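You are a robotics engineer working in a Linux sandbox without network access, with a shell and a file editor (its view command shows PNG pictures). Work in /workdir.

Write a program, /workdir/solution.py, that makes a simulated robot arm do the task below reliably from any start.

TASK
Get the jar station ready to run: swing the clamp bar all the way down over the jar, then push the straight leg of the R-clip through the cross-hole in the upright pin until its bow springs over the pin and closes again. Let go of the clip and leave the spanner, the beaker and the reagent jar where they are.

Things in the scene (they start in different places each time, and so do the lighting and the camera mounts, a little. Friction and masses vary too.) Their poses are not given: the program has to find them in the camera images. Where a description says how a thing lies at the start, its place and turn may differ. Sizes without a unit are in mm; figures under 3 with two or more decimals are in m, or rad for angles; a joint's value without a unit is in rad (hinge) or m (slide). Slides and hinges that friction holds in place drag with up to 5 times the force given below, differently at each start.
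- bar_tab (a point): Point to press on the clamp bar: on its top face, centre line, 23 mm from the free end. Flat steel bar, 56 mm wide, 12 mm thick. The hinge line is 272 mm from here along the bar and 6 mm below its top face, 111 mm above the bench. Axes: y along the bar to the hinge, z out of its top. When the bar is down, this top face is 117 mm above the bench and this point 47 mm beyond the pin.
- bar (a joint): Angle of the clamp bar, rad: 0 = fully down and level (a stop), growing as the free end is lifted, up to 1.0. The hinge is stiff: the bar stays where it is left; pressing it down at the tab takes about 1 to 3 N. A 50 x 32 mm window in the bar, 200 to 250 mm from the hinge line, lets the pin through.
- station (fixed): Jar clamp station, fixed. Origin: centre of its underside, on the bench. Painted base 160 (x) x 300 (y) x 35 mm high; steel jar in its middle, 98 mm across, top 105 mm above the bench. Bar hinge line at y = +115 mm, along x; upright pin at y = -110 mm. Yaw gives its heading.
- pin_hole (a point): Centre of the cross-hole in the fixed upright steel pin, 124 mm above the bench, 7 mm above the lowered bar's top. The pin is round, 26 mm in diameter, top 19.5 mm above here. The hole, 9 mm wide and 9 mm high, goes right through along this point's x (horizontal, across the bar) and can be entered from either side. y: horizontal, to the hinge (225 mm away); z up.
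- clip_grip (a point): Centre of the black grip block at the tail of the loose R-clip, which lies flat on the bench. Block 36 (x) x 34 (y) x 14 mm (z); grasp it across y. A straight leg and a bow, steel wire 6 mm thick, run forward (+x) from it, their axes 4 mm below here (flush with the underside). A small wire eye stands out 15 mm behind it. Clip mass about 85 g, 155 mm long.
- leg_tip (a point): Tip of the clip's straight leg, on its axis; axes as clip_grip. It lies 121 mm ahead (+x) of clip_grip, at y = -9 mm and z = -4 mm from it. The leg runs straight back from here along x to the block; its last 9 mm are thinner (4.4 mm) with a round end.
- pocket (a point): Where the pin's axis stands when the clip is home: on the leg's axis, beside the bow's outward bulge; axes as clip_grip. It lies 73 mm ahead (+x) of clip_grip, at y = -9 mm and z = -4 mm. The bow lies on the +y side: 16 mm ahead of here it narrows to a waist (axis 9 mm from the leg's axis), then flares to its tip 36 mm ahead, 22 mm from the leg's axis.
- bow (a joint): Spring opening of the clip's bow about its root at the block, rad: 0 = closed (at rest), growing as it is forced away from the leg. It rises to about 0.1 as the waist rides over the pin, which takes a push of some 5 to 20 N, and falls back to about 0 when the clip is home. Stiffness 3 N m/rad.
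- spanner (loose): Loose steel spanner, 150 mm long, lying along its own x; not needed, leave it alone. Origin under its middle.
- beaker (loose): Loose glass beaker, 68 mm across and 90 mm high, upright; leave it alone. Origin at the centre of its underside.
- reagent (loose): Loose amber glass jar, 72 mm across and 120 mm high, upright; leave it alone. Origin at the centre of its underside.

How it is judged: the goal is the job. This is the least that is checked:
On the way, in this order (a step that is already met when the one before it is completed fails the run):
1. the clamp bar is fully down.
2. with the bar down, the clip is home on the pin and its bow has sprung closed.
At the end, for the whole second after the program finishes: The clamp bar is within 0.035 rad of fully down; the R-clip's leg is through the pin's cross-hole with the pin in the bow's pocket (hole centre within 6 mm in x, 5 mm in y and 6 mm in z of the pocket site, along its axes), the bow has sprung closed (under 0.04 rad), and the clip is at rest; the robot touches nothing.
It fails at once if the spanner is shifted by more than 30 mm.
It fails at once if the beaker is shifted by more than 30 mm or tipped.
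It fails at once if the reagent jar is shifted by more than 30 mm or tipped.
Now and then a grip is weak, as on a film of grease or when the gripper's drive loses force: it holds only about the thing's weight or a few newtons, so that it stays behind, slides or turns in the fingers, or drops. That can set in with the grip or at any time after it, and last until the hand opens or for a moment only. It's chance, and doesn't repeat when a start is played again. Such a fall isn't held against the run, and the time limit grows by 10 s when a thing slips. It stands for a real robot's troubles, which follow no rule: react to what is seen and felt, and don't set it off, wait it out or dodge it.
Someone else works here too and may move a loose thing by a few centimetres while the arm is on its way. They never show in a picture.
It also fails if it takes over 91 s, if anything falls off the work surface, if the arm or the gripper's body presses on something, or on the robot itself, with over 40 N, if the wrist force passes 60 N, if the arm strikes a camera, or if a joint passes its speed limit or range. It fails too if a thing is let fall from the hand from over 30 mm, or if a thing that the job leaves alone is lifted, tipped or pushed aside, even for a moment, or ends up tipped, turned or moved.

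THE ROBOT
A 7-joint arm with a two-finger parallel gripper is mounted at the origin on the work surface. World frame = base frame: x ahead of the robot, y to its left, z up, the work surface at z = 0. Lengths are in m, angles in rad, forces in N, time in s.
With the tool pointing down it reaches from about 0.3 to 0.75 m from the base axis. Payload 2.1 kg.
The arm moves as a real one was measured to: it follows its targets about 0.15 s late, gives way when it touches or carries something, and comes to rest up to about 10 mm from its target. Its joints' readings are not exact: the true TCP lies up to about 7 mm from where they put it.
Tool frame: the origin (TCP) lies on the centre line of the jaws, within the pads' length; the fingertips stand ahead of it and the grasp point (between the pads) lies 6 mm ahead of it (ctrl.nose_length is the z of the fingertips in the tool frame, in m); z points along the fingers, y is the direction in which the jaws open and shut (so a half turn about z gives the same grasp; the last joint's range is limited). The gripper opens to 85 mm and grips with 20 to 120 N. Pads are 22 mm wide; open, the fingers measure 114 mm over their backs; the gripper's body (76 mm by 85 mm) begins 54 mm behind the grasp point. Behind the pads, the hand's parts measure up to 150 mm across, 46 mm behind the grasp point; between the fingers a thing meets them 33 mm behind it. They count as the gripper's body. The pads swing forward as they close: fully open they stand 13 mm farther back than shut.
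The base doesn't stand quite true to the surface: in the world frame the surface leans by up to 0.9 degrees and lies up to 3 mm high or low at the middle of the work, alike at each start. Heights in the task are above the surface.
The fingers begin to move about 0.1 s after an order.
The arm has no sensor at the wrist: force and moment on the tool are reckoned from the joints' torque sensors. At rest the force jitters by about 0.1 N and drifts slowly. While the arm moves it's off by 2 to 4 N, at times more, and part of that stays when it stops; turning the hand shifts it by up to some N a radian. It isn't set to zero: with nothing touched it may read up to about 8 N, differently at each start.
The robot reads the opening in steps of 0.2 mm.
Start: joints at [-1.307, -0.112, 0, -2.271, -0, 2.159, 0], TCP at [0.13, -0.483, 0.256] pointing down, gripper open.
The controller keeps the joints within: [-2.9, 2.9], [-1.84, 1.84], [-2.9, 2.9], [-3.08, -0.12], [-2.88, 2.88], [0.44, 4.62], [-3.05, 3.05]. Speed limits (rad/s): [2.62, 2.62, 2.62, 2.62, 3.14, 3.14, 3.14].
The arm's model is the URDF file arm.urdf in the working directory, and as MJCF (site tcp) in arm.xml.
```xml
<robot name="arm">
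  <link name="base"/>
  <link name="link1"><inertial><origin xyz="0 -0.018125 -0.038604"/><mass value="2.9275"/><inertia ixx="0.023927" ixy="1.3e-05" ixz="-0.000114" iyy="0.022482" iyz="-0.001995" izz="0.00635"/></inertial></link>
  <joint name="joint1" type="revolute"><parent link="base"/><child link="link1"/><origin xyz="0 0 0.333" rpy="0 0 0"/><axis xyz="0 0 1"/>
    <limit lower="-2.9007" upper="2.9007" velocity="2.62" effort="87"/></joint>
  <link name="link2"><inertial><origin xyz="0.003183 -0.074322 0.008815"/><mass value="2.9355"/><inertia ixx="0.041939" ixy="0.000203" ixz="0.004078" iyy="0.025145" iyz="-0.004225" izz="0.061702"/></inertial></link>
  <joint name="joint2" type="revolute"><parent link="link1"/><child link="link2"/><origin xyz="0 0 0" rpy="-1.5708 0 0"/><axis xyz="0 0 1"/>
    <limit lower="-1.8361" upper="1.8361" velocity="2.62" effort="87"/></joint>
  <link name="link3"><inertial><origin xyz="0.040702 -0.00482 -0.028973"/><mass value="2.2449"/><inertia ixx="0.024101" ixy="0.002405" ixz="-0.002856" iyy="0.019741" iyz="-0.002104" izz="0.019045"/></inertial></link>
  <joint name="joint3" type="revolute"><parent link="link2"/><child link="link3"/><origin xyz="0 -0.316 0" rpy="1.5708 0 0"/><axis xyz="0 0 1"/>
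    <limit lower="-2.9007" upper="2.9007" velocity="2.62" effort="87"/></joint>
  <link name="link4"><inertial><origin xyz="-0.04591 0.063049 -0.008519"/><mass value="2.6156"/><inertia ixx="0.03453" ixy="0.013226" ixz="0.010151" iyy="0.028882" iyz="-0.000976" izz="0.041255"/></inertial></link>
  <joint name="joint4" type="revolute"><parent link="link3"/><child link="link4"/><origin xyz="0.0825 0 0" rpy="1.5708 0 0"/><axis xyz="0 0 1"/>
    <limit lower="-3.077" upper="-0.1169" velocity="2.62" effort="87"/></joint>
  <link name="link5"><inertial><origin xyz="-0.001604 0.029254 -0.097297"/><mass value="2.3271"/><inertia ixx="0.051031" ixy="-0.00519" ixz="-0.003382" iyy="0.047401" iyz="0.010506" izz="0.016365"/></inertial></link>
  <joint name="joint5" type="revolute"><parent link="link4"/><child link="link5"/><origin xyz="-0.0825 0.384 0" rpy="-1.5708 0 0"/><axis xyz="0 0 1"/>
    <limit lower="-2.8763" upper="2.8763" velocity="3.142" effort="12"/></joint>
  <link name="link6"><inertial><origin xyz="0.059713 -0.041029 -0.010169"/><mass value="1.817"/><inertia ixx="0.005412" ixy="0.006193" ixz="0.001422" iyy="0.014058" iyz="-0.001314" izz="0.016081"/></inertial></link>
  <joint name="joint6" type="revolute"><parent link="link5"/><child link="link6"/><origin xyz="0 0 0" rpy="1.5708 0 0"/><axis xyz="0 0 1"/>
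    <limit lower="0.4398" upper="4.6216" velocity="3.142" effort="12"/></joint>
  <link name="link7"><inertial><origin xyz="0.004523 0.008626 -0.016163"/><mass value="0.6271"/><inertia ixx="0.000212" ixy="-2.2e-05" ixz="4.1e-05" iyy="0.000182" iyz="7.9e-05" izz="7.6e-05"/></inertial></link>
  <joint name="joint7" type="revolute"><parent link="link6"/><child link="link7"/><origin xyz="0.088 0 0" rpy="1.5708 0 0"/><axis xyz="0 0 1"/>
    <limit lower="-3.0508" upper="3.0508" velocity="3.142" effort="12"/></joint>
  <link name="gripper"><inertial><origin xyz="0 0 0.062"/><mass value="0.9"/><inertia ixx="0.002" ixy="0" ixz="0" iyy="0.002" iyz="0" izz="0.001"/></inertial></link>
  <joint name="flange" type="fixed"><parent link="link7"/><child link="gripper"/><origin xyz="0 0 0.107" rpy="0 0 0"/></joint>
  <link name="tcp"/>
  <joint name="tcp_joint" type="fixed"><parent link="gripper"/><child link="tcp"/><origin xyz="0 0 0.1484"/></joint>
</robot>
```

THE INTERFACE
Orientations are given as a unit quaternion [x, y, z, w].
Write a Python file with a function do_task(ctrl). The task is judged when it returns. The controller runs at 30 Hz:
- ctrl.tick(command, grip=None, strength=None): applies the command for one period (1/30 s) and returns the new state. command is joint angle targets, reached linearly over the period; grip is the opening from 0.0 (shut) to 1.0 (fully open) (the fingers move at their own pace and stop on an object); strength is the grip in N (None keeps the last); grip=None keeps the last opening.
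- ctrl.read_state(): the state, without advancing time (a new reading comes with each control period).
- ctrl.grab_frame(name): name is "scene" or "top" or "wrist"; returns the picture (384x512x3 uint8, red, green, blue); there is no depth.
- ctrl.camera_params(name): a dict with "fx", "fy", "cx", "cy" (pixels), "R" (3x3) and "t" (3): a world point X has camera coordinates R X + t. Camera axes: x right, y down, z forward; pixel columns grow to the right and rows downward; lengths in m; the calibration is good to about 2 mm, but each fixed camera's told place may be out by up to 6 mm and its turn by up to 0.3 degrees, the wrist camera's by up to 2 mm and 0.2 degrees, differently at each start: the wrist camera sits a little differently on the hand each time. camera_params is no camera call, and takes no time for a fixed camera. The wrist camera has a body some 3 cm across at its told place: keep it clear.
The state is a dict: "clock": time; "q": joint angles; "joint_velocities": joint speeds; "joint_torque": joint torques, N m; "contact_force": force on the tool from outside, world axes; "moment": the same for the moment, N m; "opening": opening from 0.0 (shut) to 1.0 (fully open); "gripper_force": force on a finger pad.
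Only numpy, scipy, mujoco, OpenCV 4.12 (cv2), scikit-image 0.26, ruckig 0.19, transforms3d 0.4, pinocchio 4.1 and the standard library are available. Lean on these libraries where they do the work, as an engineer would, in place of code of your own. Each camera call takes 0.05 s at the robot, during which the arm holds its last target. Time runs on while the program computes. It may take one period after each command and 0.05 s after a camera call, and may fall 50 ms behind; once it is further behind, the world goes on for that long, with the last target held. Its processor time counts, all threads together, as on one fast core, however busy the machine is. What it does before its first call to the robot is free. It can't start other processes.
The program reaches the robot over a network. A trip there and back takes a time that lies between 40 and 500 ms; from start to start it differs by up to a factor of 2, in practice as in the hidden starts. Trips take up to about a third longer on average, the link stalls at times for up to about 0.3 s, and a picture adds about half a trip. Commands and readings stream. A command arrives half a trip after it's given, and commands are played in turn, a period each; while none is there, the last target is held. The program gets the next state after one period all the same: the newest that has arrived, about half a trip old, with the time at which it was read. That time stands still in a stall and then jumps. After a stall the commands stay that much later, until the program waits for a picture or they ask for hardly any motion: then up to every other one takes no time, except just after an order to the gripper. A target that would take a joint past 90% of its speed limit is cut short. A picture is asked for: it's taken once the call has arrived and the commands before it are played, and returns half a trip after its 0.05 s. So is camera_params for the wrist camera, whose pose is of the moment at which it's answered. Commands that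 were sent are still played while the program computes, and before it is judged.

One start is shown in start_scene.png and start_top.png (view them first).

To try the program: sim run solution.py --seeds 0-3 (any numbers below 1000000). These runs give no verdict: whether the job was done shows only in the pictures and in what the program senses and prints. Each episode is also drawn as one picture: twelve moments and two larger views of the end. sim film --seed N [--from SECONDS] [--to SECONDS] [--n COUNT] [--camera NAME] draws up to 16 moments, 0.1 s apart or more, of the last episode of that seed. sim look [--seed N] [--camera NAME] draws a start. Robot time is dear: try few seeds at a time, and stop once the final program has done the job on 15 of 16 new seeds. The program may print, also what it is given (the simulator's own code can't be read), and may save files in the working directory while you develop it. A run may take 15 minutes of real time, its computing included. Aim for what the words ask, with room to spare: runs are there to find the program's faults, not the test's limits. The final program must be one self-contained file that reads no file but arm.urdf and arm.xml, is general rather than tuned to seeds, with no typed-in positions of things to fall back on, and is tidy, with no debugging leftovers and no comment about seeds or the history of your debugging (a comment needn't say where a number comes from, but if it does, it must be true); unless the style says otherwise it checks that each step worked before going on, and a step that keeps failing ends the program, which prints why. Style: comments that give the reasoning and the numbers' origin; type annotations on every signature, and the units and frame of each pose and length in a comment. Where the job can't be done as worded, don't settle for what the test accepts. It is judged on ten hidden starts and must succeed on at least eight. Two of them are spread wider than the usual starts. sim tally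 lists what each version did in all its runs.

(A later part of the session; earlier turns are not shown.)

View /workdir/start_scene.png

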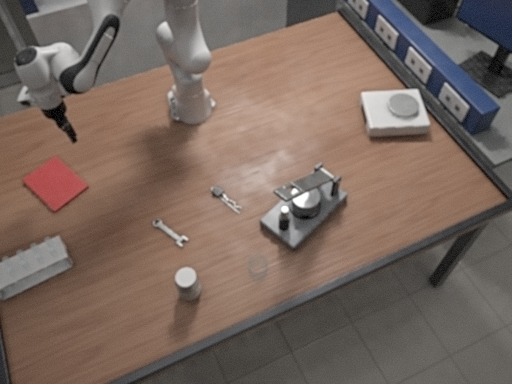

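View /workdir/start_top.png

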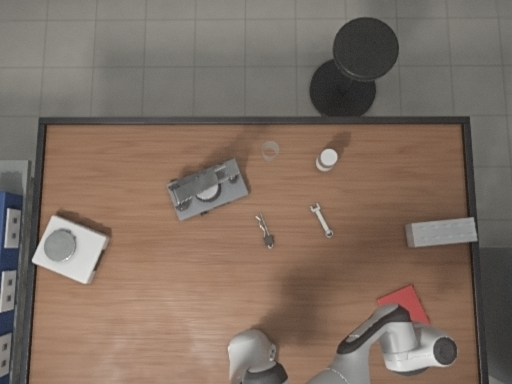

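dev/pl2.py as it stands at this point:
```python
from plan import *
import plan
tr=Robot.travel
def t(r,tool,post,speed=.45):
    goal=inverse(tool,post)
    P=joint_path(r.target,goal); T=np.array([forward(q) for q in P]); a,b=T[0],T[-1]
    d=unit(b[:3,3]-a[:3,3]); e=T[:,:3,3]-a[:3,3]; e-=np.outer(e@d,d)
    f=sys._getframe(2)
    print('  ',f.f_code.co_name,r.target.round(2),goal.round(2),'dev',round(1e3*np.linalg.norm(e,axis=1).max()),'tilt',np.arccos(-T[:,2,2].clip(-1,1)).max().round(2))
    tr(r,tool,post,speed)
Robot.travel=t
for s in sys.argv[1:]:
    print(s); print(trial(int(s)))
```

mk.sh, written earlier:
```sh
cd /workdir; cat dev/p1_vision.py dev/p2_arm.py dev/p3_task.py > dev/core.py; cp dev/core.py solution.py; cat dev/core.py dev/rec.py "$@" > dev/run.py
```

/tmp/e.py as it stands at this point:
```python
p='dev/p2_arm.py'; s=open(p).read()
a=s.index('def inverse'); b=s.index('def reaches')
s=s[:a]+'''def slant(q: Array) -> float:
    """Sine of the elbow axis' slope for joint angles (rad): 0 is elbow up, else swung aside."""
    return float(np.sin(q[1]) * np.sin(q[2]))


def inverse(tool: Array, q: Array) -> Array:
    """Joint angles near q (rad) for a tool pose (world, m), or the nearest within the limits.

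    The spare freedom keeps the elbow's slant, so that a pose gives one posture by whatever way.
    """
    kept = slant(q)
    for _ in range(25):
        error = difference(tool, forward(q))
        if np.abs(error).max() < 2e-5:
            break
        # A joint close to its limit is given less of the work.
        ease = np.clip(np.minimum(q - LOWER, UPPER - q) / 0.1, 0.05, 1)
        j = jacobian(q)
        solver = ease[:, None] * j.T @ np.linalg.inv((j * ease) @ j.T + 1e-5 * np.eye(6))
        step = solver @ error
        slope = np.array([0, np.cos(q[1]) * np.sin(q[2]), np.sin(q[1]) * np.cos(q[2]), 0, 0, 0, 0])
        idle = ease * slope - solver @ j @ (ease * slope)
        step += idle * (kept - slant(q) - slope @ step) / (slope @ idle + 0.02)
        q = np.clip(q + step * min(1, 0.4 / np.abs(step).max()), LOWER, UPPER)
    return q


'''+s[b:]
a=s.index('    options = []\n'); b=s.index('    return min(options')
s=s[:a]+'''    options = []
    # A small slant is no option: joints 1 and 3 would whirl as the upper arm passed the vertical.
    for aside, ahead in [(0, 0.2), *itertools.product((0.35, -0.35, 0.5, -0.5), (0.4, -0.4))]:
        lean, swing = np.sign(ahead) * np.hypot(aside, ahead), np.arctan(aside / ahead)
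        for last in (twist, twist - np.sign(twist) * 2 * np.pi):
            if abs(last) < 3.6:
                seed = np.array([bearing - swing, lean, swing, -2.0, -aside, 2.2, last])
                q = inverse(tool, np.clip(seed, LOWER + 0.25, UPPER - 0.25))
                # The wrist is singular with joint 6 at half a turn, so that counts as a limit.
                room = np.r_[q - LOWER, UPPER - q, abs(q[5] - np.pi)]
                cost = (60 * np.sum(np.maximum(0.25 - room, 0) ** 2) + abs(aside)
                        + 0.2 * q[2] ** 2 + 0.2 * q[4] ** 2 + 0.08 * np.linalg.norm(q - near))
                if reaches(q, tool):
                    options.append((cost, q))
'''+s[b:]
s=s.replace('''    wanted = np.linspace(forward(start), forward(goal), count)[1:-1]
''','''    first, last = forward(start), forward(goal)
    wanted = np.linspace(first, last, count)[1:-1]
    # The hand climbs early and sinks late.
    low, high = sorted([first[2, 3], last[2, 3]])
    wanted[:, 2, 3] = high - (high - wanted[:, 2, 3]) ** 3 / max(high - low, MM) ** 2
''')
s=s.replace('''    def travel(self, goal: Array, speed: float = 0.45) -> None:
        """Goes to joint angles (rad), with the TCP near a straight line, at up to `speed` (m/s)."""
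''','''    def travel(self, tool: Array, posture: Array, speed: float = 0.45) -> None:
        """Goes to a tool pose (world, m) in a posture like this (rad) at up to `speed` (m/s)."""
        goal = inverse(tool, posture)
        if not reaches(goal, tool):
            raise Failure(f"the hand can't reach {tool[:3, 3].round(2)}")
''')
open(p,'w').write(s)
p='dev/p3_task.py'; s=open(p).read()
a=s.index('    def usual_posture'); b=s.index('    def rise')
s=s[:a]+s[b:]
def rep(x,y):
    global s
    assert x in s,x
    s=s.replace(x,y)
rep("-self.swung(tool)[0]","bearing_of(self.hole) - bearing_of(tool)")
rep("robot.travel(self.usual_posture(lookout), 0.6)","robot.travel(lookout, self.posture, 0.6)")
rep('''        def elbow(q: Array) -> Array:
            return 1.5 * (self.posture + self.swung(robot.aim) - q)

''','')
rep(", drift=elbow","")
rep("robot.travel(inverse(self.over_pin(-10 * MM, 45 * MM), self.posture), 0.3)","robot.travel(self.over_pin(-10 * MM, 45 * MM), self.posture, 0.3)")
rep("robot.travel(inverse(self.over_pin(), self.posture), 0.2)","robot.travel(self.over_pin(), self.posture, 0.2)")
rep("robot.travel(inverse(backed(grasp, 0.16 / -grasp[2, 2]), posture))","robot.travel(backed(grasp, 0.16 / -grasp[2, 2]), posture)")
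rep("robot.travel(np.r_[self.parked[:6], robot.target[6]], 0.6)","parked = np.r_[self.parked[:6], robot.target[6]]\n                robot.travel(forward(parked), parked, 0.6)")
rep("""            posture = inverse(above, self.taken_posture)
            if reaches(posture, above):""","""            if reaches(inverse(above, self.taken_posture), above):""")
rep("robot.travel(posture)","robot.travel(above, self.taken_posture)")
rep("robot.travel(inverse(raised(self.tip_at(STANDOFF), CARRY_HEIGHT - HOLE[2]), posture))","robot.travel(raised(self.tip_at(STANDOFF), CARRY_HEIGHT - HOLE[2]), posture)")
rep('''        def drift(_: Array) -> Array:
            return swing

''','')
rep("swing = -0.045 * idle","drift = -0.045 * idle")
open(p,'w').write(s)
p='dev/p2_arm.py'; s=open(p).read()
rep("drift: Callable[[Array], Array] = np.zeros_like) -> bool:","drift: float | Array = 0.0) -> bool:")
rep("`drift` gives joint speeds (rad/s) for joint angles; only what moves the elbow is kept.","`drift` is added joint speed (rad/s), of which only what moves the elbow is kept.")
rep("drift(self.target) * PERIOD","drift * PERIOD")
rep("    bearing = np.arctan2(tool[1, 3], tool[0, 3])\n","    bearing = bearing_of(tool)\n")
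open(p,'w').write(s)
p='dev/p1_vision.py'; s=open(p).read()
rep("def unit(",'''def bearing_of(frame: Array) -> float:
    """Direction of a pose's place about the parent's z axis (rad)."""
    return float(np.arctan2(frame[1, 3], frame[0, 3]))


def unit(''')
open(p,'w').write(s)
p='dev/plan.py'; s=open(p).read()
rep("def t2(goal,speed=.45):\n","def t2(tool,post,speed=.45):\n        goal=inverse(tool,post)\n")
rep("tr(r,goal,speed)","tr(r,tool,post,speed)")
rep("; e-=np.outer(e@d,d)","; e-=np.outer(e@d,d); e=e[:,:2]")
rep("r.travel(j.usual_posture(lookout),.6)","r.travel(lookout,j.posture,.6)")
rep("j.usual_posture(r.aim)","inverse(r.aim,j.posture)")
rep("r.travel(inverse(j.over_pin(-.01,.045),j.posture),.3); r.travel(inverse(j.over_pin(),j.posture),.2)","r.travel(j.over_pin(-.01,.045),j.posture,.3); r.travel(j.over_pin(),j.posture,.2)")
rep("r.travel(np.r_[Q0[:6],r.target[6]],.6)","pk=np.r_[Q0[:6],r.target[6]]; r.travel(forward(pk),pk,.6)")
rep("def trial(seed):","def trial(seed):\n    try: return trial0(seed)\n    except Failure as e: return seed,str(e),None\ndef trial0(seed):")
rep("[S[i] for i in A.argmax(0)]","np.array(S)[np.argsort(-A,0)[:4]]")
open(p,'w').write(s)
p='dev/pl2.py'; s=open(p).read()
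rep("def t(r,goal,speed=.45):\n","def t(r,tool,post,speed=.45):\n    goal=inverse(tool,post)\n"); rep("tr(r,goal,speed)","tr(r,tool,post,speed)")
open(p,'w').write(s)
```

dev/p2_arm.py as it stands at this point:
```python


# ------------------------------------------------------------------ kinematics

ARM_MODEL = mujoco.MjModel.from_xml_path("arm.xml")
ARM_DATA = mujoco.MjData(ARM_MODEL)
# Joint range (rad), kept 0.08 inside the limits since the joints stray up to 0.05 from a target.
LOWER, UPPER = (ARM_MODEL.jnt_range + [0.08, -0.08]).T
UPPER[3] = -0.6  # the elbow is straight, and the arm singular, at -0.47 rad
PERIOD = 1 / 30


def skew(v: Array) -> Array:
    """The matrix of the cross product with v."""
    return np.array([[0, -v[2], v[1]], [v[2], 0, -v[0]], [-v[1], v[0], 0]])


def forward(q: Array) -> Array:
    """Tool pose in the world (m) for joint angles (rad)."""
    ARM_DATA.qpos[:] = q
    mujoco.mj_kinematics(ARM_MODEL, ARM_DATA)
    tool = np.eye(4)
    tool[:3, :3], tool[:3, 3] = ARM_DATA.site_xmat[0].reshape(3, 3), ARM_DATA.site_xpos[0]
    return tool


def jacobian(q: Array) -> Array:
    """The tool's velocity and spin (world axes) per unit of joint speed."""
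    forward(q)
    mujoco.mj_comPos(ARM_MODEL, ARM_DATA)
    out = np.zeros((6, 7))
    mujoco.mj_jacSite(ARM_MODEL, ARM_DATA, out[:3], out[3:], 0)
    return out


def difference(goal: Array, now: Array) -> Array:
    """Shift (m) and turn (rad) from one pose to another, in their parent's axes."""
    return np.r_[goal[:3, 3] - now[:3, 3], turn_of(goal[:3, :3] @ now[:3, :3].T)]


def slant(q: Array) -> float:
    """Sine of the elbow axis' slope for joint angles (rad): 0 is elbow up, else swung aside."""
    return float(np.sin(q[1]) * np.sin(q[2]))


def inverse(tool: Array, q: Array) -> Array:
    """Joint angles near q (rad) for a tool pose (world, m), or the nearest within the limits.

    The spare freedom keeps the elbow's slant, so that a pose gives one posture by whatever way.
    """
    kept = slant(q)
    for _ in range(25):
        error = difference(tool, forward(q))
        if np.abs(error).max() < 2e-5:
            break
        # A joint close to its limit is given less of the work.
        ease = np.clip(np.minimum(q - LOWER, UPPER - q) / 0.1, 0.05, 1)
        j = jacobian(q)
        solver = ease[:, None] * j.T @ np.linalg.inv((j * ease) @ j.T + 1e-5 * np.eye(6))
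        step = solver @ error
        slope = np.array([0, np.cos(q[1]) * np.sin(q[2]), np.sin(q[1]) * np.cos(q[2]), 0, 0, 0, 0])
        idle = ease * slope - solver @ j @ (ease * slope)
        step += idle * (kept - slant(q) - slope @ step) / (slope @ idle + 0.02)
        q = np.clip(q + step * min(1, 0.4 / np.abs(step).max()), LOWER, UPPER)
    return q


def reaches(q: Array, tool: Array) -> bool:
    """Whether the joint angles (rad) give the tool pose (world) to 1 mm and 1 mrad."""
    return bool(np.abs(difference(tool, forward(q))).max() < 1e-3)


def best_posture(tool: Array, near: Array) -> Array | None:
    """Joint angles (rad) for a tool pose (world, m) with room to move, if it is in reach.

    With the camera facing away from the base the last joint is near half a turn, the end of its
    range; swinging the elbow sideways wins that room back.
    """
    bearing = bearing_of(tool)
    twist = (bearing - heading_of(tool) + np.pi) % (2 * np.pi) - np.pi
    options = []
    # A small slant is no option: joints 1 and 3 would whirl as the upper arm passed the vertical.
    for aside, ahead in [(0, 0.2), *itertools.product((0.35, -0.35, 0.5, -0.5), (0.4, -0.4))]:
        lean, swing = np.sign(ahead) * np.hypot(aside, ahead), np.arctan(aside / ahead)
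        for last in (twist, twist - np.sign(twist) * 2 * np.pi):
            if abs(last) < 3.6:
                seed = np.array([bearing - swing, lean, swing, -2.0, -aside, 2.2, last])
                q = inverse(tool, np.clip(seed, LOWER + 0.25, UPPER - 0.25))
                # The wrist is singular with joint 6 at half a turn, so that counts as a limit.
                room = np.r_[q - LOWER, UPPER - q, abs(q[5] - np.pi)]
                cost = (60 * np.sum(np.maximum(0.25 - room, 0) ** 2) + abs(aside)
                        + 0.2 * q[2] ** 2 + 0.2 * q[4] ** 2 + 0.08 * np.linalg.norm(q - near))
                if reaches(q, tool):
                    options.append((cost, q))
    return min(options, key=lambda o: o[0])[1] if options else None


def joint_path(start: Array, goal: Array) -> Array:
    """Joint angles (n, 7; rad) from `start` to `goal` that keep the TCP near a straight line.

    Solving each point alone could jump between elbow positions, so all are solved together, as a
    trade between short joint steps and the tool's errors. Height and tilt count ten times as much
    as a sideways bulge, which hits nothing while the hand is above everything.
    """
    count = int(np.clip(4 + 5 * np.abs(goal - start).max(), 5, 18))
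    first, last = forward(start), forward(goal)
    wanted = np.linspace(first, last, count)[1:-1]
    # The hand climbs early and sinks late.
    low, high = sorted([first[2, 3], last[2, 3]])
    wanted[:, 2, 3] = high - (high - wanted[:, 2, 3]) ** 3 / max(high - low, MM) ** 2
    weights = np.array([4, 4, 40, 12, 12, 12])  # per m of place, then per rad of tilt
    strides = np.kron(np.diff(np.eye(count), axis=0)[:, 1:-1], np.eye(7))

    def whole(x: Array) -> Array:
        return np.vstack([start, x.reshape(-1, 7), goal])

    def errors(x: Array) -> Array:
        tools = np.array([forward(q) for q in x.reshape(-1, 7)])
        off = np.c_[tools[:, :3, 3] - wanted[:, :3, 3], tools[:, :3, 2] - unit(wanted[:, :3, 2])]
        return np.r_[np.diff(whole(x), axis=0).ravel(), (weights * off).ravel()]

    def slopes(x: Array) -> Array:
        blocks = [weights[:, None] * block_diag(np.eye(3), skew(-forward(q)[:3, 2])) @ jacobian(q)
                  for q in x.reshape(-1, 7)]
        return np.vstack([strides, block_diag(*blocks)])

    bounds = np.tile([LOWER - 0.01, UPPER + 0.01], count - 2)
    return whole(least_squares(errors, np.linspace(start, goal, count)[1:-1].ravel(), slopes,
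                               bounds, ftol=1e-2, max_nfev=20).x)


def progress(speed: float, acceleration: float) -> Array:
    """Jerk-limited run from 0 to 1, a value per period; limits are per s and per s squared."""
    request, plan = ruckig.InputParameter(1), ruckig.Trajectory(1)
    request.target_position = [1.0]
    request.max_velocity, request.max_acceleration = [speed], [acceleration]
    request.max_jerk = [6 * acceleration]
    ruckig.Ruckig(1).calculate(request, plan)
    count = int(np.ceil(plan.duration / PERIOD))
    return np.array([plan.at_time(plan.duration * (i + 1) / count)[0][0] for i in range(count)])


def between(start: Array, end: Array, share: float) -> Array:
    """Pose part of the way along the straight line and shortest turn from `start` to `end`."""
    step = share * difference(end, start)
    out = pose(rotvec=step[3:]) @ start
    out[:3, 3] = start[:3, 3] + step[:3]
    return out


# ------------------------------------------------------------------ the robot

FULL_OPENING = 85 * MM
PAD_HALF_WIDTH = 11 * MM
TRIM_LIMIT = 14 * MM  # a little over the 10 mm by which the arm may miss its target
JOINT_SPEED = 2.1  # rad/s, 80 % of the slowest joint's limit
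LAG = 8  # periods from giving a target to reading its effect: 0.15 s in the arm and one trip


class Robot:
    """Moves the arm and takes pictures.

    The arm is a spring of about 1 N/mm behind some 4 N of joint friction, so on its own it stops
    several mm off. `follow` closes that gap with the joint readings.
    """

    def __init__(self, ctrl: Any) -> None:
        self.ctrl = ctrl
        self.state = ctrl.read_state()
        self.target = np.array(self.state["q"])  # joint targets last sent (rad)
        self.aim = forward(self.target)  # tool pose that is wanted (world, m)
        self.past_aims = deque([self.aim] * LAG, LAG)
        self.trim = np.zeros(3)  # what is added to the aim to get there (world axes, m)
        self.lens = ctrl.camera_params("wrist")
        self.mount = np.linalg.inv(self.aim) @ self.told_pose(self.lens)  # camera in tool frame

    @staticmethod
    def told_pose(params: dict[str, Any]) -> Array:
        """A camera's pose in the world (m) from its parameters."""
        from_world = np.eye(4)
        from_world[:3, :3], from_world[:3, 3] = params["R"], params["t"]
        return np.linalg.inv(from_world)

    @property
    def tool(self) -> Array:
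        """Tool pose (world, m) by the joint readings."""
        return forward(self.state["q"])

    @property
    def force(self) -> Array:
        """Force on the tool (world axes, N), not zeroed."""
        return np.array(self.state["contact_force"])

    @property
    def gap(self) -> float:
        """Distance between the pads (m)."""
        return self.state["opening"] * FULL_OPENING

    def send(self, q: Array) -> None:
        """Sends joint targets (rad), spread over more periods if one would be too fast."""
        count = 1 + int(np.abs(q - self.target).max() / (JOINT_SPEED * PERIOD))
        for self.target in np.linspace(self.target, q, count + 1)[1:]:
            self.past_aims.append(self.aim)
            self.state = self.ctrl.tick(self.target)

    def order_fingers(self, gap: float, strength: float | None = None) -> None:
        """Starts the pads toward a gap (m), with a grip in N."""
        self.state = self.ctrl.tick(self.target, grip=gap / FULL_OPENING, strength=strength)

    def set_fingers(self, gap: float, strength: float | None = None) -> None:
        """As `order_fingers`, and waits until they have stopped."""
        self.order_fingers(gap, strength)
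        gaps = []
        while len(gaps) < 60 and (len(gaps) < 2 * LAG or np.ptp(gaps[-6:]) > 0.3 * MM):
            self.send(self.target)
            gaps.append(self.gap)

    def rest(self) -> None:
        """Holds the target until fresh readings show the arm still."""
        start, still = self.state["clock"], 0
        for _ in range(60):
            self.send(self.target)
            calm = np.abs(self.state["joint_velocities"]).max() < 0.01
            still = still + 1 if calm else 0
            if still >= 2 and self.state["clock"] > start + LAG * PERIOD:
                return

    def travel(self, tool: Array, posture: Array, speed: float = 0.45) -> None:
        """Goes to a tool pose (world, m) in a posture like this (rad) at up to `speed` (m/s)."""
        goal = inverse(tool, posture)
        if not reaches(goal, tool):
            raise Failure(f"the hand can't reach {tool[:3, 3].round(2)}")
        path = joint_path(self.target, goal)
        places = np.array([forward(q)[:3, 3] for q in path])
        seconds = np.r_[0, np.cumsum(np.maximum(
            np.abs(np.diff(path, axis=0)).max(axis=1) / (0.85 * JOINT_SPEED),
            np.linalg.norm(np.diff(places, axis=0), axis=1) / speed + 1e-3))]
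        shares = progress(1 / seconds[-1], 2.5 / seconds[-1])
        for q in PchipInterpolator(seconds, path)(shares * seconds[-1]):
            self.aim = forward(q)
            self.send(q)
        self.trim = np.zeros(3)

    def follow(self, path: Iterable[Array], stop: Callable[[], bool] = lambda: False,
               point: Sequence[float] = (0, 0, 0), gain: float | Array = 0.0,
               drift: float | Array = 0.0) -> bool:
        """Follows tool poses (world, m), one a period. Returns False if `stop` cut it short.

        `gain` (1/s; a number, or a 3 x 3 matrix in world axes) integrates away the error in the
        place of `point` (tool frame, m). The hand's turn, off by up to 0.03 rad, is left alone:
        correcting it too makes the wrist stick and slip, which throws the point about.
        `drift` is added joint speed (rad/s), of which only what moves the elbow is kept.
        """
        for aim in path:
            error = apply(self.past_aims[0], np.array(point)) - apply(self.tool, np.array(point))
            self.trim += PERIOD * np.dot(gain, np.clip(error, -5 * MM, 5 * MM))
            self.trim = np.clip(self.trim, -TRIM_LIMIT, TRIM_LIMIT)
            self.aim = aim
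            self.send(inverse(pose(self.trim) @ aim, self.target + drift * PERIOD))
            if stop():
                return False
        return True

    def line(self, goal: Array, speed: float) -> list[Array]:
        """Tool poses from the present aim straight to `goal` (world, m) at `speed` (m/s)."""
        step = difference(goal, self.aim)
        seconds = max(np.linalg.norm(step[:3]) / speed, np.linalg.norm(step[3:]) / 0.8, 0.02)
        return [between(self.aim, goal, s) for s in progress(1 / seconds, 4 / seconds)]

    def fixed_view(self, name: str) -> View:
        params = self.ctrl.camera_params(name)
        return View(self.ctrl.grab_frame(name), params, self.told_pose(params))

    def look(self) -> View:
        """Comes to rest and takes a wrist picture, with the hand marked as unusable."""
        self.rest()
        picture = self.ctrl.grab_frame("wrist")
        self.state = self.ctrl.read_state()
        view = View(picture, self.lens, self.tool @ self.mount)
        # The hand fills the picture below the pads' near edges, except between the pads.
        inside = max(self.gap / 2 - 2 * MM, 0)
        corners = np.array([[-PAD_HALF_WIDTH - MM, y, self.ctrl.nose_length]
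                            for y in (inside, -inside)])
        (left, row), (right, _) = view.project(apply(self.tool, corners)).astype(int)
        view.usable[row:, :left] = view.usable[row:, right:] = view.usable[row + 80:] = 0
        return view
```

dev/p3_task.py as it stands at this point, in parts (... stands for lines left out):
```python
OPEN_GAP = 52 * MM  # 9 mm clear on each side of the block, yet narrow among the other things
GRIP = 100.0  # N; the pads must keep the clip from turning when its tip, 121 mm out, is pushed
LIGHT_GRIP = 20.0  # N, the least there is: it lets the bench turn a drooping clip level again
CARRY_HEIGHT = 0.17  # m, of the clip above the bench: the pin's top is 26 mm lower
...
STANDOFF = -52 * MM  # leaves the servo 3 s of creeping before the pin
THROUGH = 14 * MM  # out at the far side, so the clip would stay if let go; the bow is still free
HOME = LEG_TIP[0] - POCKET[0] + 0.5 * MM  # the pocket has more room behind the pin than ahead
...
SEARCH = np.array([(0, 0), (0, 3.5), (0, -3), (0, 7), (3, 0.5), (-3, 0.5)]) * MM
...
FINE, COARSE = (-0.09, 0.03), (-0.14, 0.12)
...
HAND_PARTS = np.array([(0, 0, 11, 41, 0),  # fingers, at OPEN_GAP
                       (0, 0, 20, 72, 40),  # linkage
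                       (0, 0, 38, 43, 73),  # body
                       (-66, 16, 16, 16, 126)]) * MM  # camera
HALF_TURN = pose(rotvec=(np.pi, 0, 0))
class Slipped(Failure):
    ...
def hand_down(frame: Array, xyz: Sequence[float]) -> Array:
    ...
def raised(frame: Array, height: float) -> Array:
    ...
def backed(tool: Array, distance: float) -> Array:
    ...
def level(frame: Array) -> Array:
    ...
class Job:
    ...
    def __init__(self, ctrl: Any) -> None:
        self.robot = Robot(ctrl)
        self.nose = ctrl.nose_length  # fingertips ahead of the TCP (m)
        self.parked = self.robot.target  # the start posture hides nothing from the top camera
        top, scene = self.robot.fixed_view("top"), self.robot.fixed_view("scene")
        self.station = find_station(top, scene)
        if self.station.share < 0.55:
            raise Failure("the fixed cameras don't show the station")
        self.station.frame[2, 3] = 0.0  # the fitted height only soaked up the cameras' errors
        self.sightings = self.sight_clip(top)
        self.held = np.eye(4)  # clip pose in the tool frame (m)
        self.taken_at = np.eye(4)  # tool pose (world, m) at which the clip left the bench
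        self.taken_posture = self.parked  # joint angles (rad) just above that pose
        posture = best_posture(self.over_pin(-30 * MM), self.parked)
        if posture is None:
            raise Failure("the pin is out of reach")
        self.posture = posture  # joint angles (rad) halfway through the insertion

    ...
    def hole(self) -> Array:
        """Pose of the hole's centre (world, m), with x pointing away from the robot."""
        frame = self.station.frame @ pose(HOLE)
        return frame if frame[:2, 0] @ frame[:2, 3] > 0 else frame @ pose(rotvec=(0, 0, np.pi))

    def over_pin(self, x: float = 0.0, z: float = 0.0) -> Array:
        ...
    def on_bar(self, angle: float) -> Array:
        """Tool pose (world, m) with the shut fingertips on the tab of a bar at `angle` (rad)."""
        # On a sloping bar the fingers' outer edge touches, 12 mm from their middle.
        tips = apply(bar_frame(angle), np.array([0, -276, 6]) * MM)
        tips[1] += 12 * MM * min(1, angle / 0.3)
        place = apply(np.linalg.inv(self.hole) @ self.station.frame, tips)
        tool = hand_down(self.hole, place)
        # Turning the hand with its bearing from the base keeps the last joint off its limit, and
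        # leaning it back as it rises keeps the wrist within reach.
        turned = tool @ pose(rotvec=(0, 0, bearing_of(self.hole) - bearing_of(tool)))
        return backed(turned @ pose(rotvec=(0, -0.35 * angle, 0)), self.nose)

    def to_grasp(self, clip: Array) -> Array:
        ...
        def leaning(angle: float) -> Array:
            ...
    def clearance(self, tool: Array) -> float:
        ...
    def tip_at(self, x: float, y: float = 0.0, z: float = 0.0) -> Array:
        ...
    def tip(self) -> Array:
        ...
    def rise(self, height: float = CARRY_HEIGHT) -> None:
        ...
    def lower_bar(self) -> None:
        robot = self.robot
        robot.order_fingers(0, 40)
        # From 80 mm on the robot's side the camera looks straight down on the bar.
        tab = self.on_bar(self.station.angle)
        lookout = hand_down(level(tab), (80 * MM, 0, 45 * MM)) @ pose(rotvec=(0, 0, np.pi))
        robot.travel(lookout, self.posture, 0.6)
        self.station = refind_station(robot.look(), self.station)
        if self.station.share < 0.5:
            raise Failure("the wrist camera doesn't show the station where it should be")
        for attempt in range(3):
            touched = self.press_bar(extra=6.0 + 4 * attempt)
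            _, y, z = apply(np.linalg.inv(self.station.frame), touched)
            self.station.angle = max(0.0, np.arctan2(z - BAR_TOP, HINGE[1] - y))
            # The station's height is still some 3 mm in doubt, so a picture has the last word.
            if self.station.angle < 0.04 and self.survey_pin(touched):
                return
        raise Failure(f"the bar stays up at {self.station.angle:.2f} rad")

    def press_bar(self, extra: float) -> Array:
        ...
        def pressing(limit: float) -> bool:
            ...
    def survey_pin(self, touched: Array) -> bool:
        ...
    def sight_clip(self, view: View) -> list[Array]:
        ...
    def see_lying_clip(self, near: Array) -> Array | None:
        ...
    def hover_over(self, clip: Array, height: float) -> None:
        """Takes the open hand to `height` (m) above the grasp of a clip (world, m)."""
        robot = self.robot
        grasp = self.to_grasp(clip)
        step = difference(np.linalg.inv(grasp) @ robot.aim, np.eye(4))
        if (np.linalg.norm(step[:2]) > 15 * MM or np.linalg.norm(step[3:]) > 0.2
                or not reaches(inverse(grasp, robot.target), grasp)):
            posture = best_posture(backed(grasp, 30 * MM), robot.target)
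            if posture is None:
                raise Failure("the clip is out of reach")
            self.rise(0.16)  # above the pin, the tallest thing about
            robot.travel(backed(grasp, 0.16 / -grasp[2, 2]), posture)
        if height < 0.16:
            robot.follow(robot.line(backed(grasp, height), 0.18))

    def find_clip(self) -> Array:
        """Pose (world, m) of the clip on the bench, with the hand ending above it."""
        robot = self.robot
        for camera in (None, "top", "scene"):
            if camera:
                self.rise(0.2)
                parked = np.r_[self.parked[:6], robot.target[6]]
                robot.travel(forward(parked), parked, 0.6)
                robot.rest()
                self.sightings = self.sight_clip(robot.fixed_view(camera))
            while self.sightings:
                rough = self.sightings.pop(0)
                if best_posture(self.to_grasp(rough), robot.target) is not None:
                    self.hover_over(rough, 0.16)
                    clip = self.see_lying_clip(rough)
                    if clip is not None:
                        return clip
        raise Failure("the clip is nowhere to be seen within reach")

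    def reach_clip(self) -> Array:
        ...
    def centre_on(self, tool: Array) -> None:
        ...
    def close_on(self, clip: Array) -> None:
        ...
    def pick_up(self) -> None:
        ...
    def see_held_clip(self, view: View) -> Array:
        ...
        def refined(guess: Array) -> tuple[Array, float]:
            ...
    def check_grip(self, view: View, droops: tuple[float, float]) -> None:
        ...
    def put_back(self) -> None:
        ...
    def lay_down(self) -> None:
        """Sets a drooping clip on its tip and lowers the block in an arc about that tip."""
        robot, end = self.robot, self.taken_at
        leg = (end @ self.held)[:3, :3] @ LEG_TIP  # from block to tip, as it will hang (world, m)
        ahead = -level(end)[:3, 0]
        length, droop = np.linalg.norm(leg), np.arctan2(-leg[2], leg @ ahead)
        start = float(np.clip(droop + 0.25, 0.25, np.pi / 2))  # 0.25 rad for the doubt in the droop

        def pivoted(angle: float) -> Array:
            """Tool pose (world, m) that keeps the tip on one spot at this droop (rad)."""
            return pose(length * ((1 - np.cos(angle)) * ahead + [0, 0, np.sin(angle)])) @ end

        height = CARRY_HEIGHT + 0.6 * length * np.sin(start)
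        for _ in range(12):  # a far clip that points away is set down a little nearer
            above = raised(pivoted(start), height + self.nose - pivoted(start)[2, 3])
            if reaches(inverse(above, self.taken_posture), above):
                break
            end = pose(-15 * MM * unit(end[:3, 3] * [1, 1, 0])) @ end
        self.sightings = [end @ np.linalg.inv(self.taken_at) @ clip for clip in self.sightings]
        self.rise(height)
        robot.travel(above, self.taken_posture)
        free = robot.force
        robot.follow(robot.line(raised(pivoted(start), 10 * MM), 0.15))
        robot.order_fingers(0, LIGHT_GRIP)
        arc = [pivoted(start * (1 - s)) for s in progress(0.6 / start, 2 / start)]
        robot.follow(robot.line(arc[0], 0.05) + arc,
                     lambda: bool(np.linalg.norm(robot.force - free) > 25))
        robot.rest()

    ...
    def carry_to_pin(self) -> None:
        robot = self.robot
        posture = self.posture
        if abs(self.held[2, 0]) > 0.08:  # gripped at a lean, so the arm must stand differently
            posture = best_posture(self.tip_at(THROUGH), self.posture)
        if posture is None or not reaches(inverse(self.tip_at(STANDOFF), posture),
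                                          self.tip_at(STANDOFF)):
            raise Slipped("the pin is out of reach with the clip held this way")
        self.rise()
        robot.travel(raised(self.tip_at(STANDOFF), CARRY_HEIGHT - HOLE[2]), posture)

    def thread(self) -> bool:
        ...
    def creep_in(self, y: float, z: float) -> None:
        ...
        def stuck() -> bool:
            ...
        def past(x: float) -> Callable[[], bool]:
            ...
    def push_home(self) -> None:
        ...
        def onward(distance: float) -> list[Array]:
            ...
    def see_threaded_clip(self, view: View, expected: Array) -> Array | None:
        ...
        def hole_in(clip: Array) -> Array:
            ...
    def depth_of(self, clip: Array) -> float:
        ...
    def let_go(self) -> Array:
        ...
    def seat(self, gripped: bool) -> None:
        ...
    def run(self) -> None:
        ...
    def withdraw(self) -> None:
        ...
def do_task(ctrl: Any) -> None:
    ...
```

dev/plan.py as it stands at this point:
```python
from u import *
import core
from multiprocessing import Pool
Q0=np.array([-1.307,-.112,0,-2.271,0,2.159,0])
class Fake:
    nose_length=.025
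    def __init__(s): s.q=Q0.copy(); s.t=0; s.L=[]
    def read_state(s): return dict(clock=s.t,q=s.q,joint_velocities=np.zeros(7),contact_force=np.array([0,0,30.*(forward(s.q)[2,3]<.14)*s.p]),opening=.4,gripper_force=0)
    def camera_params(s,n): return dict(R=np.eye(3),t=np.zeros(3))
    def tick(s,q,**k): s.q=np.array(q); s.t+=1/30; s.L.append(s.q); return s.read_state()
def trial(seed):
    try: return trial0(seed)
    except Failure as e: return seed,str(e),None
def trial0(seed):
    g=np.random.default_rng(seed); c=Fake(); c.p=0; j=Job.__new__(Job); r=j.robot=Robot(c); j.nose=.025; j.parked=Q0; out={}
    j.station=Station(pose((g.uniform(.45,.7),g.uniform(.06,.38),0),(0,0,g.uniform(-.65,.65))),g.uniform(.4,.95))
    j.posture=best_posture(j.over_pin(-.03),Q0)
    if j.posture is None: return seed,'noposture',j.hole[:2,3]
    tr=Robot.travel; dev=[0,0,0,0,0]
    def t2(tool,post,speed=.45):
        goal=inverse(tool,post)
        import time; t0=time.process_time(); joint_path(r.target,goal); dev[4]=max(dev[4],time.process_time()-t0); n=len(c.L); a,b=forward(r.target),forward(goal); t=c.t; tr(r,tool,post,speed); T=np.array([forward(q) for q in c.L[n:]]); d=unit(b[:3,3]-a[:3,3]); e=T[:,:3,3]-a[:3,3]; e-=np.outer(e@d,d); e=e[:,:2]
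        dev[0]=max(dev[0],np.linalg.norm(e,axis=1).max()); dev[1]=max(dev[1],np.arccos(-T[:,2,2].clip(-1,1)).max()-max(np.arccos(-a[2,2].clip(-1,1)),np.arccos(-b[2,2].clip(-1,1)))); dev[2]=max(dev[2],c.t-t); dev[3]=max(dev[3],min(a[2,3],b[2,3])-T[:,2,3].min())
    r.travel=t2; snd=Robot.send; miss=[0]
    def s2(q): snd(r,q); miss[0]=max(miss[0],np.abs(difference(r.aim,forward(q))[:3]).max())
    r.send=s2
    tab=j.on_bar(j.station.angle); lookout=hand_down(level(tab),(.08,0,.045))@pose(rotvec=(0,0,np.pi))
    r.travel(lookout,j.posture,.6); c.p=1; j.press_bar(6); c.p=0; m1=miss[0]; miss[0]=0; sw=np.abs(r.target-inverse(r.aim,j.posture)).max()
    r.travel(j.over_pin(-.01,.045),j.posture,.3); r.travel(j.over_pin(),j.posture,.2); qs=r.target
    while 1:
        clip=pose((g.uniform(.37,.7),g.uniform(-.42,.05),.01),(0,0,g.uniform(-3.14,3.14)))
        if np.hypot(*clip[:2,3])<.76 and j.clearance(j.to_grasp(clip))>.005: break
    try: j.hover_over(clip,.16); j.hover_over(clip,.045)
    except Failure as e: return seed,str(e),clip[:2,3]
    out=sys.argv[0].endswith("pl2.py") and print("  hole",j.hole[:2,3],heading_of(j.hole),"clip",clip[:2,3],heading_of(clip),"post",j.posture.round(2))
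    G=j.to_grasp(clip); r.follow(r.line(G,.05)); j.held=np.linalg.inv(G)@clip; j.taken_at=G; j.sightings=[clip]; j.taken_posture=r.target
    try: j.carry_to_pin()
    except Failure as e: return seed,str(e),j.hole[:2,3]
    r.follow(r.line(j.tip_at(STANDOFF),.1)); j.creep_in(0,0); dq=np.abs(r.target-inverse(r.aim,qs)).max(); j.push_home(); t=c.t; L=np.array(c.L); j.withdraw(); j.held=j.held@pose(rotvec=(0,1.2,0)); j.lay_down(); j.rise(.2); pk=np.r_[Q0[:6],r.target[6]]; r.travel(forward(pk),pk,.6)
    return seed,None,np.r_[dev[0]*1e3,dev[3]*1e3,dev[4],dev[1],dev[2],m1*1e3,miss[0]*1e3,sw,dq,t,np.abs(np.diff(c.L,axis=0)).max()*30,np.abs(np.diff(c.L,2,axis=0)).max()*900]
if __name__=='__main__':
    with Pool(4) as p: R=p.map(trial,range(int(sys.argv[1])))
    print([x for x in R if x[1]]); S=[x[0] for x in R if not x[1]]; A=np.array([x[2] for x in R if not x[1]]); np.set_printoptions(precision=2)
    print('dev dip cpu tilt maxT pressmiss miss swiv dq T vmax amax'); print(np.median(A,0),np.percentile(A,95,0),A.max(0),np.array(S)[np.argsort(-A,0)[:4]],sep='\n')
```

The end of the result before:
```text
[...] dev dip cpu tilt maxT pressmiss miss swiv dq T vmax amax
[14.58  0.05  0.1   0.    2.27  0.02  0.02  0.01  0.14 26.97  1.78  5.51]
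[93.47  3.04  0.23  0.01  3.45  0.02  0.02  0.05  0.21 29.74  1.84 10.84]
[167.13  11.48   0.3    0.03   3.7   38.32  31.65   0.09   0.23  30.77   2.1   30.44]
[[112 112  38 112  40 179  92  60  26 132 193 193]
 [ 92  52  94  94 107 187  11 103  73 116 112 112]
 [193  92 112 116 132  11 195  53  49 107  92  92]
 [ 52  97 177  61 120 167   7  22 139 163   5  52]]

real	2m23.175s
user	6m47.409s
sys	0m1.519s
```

```bash
cd /workdir && export OMP_NUM_THREADS=1; python dev/pl2.py 25 164 149 121 92 | cut -c1-200; cat dev/t9.py | head -30; cat dev/t11.py | head -30
```

```text
25
   trial0 [-1.31 -0.11  0.   -2.27  0.    2.16  0.  ] [-0.01 -0.58 -0.   -2.48 -0.    1.9  -2.81] dev 33 tilt 0.0
   trial0 [-0.15 -0.18 -0.05 -2.55 -0.02  2.38 -2.86] [-0.01 -0.39 -0.   -2.73 -0.    2.34 -2.78] dev 3 tilt 0.01
   trial0 [-0.01 -0.39 -0.   -2.73 -0.    2.34 -2.78] [-0.02 -0.26 -0.   -2.75 -0.    2.49 -2.79] dev 6 tilt 0.0
   hover_over [-0.02 -0.34 -0.   -2.71 -0.    2.37 -2.79] [-0.73 -0.03 -0.   -2.36 -0.    2.34 -0.67] dev 2 tilt 0.0
  hole [ 0.4506 -0.0425] -0.368421996198338 clip [ 0.3707 -0.3293] 3.0826144835498197 post [ 0.01 -0.34 -0.   -2.83 -0.    2.49 -2.76]
(25, 'the pin is out of reach with the clip held this way', array([ 0.4506, -0.0425]))
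164
   trial0 [-1.31 -0.11  0.   -2.27  0.    2.16  0.  ] [ 0.21 -0.57 -0.   -2.54 -0.    1.97 -2.75] dev 23 tilt 0.0
   trial0 [ 0.08 -0.18 -0.05 -2.55 -0.01  2.38 -2.81] [ 0.24 -0.38 -0.   -2.72 -0.    2.34 -2.73] dev 3 tilt 0.01
   trial0 [ 0.24 -0.38 -0.   -2.72 -0.    2.34 -2.73] [ 0.23 -0.25 -0.   -2.74 -0.    2.49 -2.74] dev 6 tilt 0.0
   hover_over [ 0.23 -0.33 -0.   -2.71 -0.    2.37 -2.74] [-0.77  0.07 -0.   -2.24 -0.    2.31 -1.22] dev 6 tilt 0.0
  hole [0.4493 0.0654] -0.17351611373785605 clip [ 0.3805 -0.3719] -2.6997806979636123 post [ 0.26 -0.33 -0.   -2.82 -0.    2.49 -2.71]
(164, 'the pin is out of reach with the clip held this way', array([0.4493, 0.0654]))
149
   trial0 [-1.31 -0.11  0.   -2.27  0.    2.16  0.  ] [ 0.29 -0.56 -0.   -2.36 -0.    1.8  -2.59] dev 48 tilt 0.0
   trial0 [ 0.05 -0.26 -0.06 -2.64 -0.03  2.38 -2.66] [ 0.22 -0.43 -0.   -2.76 -0.    2.34 -2.56] dev 3 tilt 0.01
   trial0 [ 0.22 -0.43 -0.   -2.76 -0.    2.34 -2.56] [ 0.2  -0.29 -0.   -2.78 -0.    2.49 -2.58] dev 6 tilt 0.0
   hover_over [ 0.2  -0.38 -0.   -2.75 -0.    2.37 -2.58] [-0.56  0.3   0.   -1.92 -0.    2.22  2.65] dev 2 tilt 0.0
  hole [0.4316 0.0407] -0.3619553348987603 clip [ 0.521  -0.3267] -0.06450879149561883 post [ 0.25 -0.37 -0.   -2.86 -0.    2.49 -2.53]
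(149, 'the pin is out of reach with the clip held this way', array([0.4316, 0.0407]))
121
   trial0 [-1.31 -0.11  0.   -2.27  0.    2.16  0.  ] [ 0.07  0.01  0.01 -1.84 -0.    1.85  2.75] dev 42 tilt 0.0
   trial0 [ 0.02  0.47 -0.01 -1.67  0.01  2.15  2.8 ] [ 0.05  0.18  0.   -2.08 -0.    2.26  2.77] dev 3 tilt 0.01
   trial0 [ 0.05  0.18  0.   -2.08 -0.    2.26  2.77] [ 0.06  0.27  0.   -2.08 -0.    2.35  2.78] dev 3 tilt 0.0
   hover_over [ 0.06  0.22  0.   -2.05 -0.    2.27  2.78] [ 2.29  0.36 -2.15 -2.78  0.45  2.99  2.97] dev 13 tilt 0.48
(121, "the hand can't reach [ 0.48 -0.01  0.19]", array([ 0.5659, -0.0473]))
92
   trial0 [-1.31 -0.11  0.   -2.27  0.    2.16  0.  ] [-1.98  0.4   2.11 -2.13 -0.36  1.89 -2.68] dev 129 tilt 0.01
   trial0 [-1.16  0.38  1.09 -2.08 -0.43  2.22 -2.69] [-1.62  0.34  1.64 -2.33 -0.44  2.25 -2.62] dev 3 tilt 0.01
   trial0 [-1.62  0.34  1.64 -2.33 -0.44  2.25 -2.62] [-1.32  0.35  1.32 -2.33 -0.49  2.35 -2.6 ] dev 11 tilt 0.0
   hover_over [-1.5   0.34  1.53 -2.3  -0.45  2.27 -2.63] [-0.04 -0.36 -0.   -2.72 -0.    2.36 -0.27] dev 4 tilt 0.0
  hole [ 0.5789 -0.0237] -0.19458298894170606 clip [ 0.3825 -0.017 ] -2.9201628243227167 post [-1.53  0.34  1.53 -2.43 -0.5   2.37 -2.58]
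   carry_to_pin [-0.04 -0.37 -0.   -2.71 -0.    2.34 -0.27] [-2.2   0.44  2.24 -2.61 -0.45  2.28 -2.56] dev 81 tilt 0.0
   lay_down [-2.21  0.59  2.32 -2.5  -0.47  2.03 -2.52] [-0.15 -0.9  -0.   -2.87 -0.    1.96 -0.37] dev 69 tilt 0.0
   trial0 [-0.05 -0.43  0.01 -2.67  0.    2.24 -0.27] [-1.31 -0.11  0.   -2.27  0.    2.16 -0.27] dev 16 tilt 0.0
(92, None, array([130.1094,   8.1418,   0.1379,   0.0178,   2.2667,   0.02  ,  31.6451,   0.0052,   0.0865,  26.7   ,   1.9021,  12.8984]))
from u import *
import core
from scipy.optimize import least_squares
KS=sys.argv[3:]; ZS,TS=map(float,sys.argv[1:3])
def model(p,a):
    bw,be,wx,w0,w1,pr,bx,by,bz=p[:9]*MM
    F=FIXED_EDGES.copy(); n=len(F)-32
    ax=np.abs(F[:n,1,1]-F[:n,0,1])>1e-4; G=F[:n]; G[ax,:,0]-=np.sign(G[ax,:,0])*bx; G[~ax,:,1]-=np.sign(G[~ax,:,1])*by
    F[n:,:,:2]=HOLE[:2]+(F[n:,:,:2]-HOLE[:2])*(1-pr/.0126)
    B=BAR_EDGES.copy(); ax=np.abs(B[:,1,1]-B[:,0,1])>1e-4; out=np.abs(B[:,0,0])>.025
    yy=-B[:,0,1]; ins=np.where(yy<.2,bw,np.where(yy<.25,bz,p[9]*MM))[:,None]; B[ax&out,:,0]-=np.sign(B[ax&out,:,0])*ins[ax&out]; B[ax&~out,:,0]+=np.sign(B[ax&~out,:,0])*wx
    y=B[:,0,1].copy(); B[~ax&(y<-.28),:,1]+=be; B[~ax&(y>-.21),:,1]+=w0; B[~ax&(y>-.28)&(y<-.24),:,1]-=w1
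    return np.concatenate([F,apply(bar_frame(a),B)])
G=[]
for k in KS:
    V,log=load(k); R=pickle.load(open(f'data/r{k}.pkl','rb'))
    st=Station(*R['ctx'][0][:2]) if 'ctx' in R else Station(pose((.585,.0883,0),(0,0,.028)),.5)
    st=refind_station(V[0],st); sv=[v for v in V if v.tag in('survey','survey_pin')]
    zt=min(forward(s['q'])[2,3] for c,kw,s in log if s['clock']<sv[0].state['clock'] and s['clock']>5)-.025+.007
    d=slide_station(sv[0],Station(st.frame,0.),station_edges(0),.012); s=fit_station(sv,d,[.005]*3+[.01]*3+[1e-4],(8,6,4,3,2))
    F=st.frame.copy(); F[:3,:3]=pose(rotvec=(-.003,-.015,0))[:3,:3]@pose(rotvec=(0,0,heading_of(s.frame)))[:3,:3]; F[:3,3]+=np.r_[apply(s.frame,HOLE)[:2],zt]-apply(F,HOLE); G.append((k,sv,F,zt,st))
x=np.zeros(10+6*len(G)); sig=np.r_[[1.]*10,np.tile([9,9,ZS,TS,TS,50],len(G))]
fr=lambda x,i:G[i][2]@pose(HOLE)@pose(x[10+6*i:13+6*i]*MM,x[13+6*i:16+6*i]*MM)@pose(-HOLE)
for it in range(6):
    M=[[match_edges(v,apply(fr(x,i),model(x,0)),visible_edges(v,fr(x,i),0)[1],3) for v in g[1]] for i,g in enumerate(G)]
    def res(x):
        o=[.7*np.sign(x)*np.sqrt(np.expm1(np.minimum((x/sig)**2,30)))]; m0=model(x,0)[:,0]
        for i in range(len(G)):
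            w=apply(fr(x,i),m0); o+=[m.misses(w)*m.clarity for m in M[i]]
        return np.concatenate(o)
from t1 import mk
from u import *
c=pickle.load(open('data/s3.pkl','rb'))['top'][1]; rows=[];ims={}
for s in range(100,180):
    v=mk(cv2.imread(f'looks/{s}.png')[...,::-1],c); v=View(v.rgb,c,v.camera); st=find_station(v,v); f=search_clip(v,*bench_grid(.003),st.frame)
    cl=f[0][1]; xs,ys=bench_grid(.003); g,b,_=v.flatten(xs,ys,.12); w=cv2.blur((b*g).astype('f'),(15,15)); w[:,ys>0]=0; w[xs<.55]=0; w[:,ys<-.5]=0; i,j=np.unravel_index(w.argmax(),w.shape)
    inv=np.linalg.inv(cl); pts=apply(st.frame,np.array([[x,y,0] for x in np.linspace(-.028,.028,5) for y in np.linspace(-.18,0,19)])); P=apply(inv,pts)[:,:2]; k=np.linalg.norm(P,axis=1).argmin()
    rg=apply(inv,np.array([xs[i],ys[j],0]))[:2]; rows.append((s,*st.frame[:2,3],heading_of(st.frame),st.angle,st.share,*cl[:2,3],f[0][0],f[1][0] if len(f)>1 else 0,*P[k],*rg)); ims[s]=v.rgb[110:290,110:390,::-1].astype('u1')
R=np.array(rows); np.set_printoptions(precision=3); print(R.min(0),R.max(0),sep='\n')
a=R[np.argsort(np.linalg.norm(R[:,10:12],axis=1))[:5]]; b=R[np.argsort(np.linalg.norm(R[:,12:14],axis=1))[:5]]; d=R[np.argsort(R[:,8]-R[:,9])[:5]]; print(a,b,d,sep='\n')
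cv2.imwrite('m.png',cv2.resize(np.vstack([np.hstack([ims[int(s)] for s in x[:,0]]) for x in (a,b,d)]),None,fx=1.4,fy=1.4))
```

```bash
cd /workdir && cat > /tmp/rep.py <<'E'
class F:
    def __init__(s,p): s.p=p; s.s=open(p).read()
    def rep(s,x,y):
        assert x in s.s,x
        s.s=s.s.replace(x,y); s.save()
    def cut(s,a,b,y):
        i=s.s.index(a); j=s.s.index(b,i); s.s=s.s[:i]+y+s.s[j:]; s.save()
    def save(s): open(s.p,'w').write(s.s)
V,A,T=F('dev/p1_vision.py'),F('dev/p2_arm.py'),F('dev/p3_task.py')
E
cat > /tmp/e.py <<'E'
from rep import *
A.cut('def best_posture','def joint_path','''def best_posture(tools: Sequence[Array], near: Array) -> Array | None:
    """Joint angles (rad) for the first of some tool poses (world, m), from which all are in reach.

    With the camera facing away from the base the last joint is near half a turn, the end of its
    range; swinging the elbow sideways wins that room back.
    """
    bearing = bearing_of(tools[0])
    twist = (bearing - heading_of(tools[0]) + np.pi) % (2 * np.pi) - np.pi
    options = []
    # How the upper arm leans (rad). A small lean aside is no option: joints 1 and 3 would whirl
    # as it passed the vertical.
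    for aside, ahead in [(0, 0.2), *itertools.product((0.35, -0.35, 0.5, -0.5), (0.4, -0.4))]:
        lean, swing = np.sign(ahead) * np.hypot(aside, ahead), np.arctan(aside / ahead)
        for last in (twist, twist - np.sign(twist) * 2 * np.pi):
            seed = np.array([bearing - swing, lean, swing, -2.0, -aside, 2.2, last])
            if abs(last) > 3.6:
                continue
            first = inverse(tools[0], np.clip(seed, LOWER + 0.25, UPPER - 0.25))
            if not reaches(first, tools[0]):
                continue
            qs = np.array([inverse(tool, first) for tool in tools])
            # The wrist is singular with joint 6 at half a turn, so that counts as a limit.
            room = np.c_[qs - LOWER, UPPER - qs, np.abs(qs[:, 5] - np.pi)].min(axis=0)
            cost = (60 * np.sum(np.maximum(0.25 - room, 0) ** 2) + abs(aside)
                    + 0.2 * np.sum(first[[2, 4]] ** 2) + 0.08 * np.linalg.norm(first - near))
            if all(map(reaches, qs, tools)):
                options.append((cost, first))
    return min(options, key=lambda o: o[0])[1] if options else None


''')
T.rep('''        posture = best_posture(self.over_pin(-30 * MM), self.parked)
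''','''        # The clip goes in from the robot's side, unless the hand would then be within 0.31 m of
        # the base's axis, where the elbow is folded to its limit.
        self.outward = bool(np.linalg.norm(apply(self.station.frame, HOLE)[:2]) > 0.485)
        posture = best_posture([self.over_pin(), self.over_pin(STANDOFF - HOME)], self.parked)
''')
T.rep("# joint angles (rad) halfway through the insertion","# joint angles (rad) at the end of the insertion")
T.rep('''with x pointing away from the robot."""''','''with x the way that the clip goes in."""''')
T.rep('''        return frame if frame[:2, 0] @ frame[:2, 3] > 0 else frame @ pose(rotvec=(0, 0, np.pi))''',
'''        if (frame[:2, 0] @ frame[:2, 3] > 0) == self.outward:
            return frame
        return frame @ pose(rotvec=(0, 0, np.pi))''')
T.rep("pose(rotvec=(0, -0.35 * angle, 0))","pose(rotvec=(0, -0.35 * angle * self.outward, 0))")
T.rep("From 80 mm on the robot's side the camera looks straight down on the bar.","With the hand 80 mm to one side, the camera is right above the bar.")
T.cut('''            posture = best_posture(backed(grasp, 30''','        if height < 0.16','''            above = backed(grasp, 0.16 / -grasp[2, 2])
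            posture = best_posture([grasp, above], robot.target)
            if posture is None:
                raise Failure("the clip is out of reach")
            self.rise(0.16)  # above the pin, the tallest thing about
            robot.travel(above, posture)
''')
T.rep("best_posture(self.to_grasp(rough), robot.target)","best_posture([self.to_grasp(rough)], robot.target)")
T.cut('''            posture = best_posture(self.tip_at(THROUGH)''','''            raise Slipped("the pin is out''','''            posture = best_posture([self.tip_at(HOME), self.tip_at(STANDOFF)], self.posture)
        if posture is None:
''')
T.cut("        for _ in range(12):  # a far","        self.sightings = [end",'''        for _ in range(12):  # if the arc starts out of reach, move it toward the middle of the reach
            above = raised(pivoted(start), height + self.nose - pivoted(start)[2, 3])
            if all(reaches(inverse(p, self.taken_posture), p) for p in (above, pivoted(start))):
                break
            radial = end[:3, 3] * [1, 1, 0]
            end = pose(15 * MM * unit(radial) * np.sign(0.5 - np.linalg.norm(radial))) @ end
''')
P=F('dev/plan.py')
P.rep("j.posture=best_posture(j.over_pin(-.03),Q0)","j.outward=bool(np.linalg.norm(apply(j.station.frame,HOLE)[:2])>.485); j.posture=best_posture([j.over_pin(),j.over_pin(STANDOFF-HOME)],Q0)")
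E
PYTHONPATH=/tmp python /tmp/e.py; sh dev/mk.sh; export OMP_NUM_THREADS=1; time python dev/plan.py 200; sed -i 's/^a=R\[np.argsort.*/h=np.hypot(R[:,1]+.11*np.sin(R[:,3]),R[:,2]-.11*np.cos(R[:,3])); o=np.argsort(h); print(np.c_[R[o,0],h[o]][[0,1,2,3,4,5,6,7,-4,-3,-2,-1]]); sys.exit()/' dev/t11.py; python dev/t11.py | tail -14
```

```text
[(129, 'the clip is out of reach', array([ 0.6261, -0.0475])), (166, 'the clip is out of reach', array([ 0.681 , -0.1038]))]
dev dip cpu tilt maxT pressmiss miss swiv dq T vmax amax
[15.73  0.05  0.09  0.    2.25  0.02  0.02  0.01  0.14 26.77  1.78  5.72]
[134.93   4.15   0.22   0.02   3.4    0.02   0.02   0.04   0.23  29.71   1.87  15.05]
[241.85  14.     0.3    0.42   3.6   38.32   0.02   0.06   2.05  31.13   2.1   40.38]
[[150  11 116 121 132 179 195  22  48 132 193 121]
 [121 112 131  88 120 187   7 142 139 116 121 193]
 [ 88  92 177 150 163 167  20  73  26 163  11 132]
 [ 71  52  94 112 107  83  48  26 157 107 132  11]]
[100.      0.463   0.077  -0.513   0.379   0.688   0.335  -0.435   0.216   0.096  -0.365  -0.386  -0.413  -0.398]
[179.      0.691   0.366   2.922   0.866   0.99    0.737   0.159   0.528   0.259   0.434   0.498   0.405   0.29 ]
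[[156.      0.418]
 [145.      0.442]
 [159.      0.465]
 [111.      0.489]
 [102.      0.502]
 [171.      0.504]
 [139.      0.505]
 [141.      0.505]
 [124.      0.68 ]
 [126.      0.681]
 [160.      0.688]
 [125.      0.709]]

real	2m18.319s
user	6m47.518s
sys	0m1.230s
```

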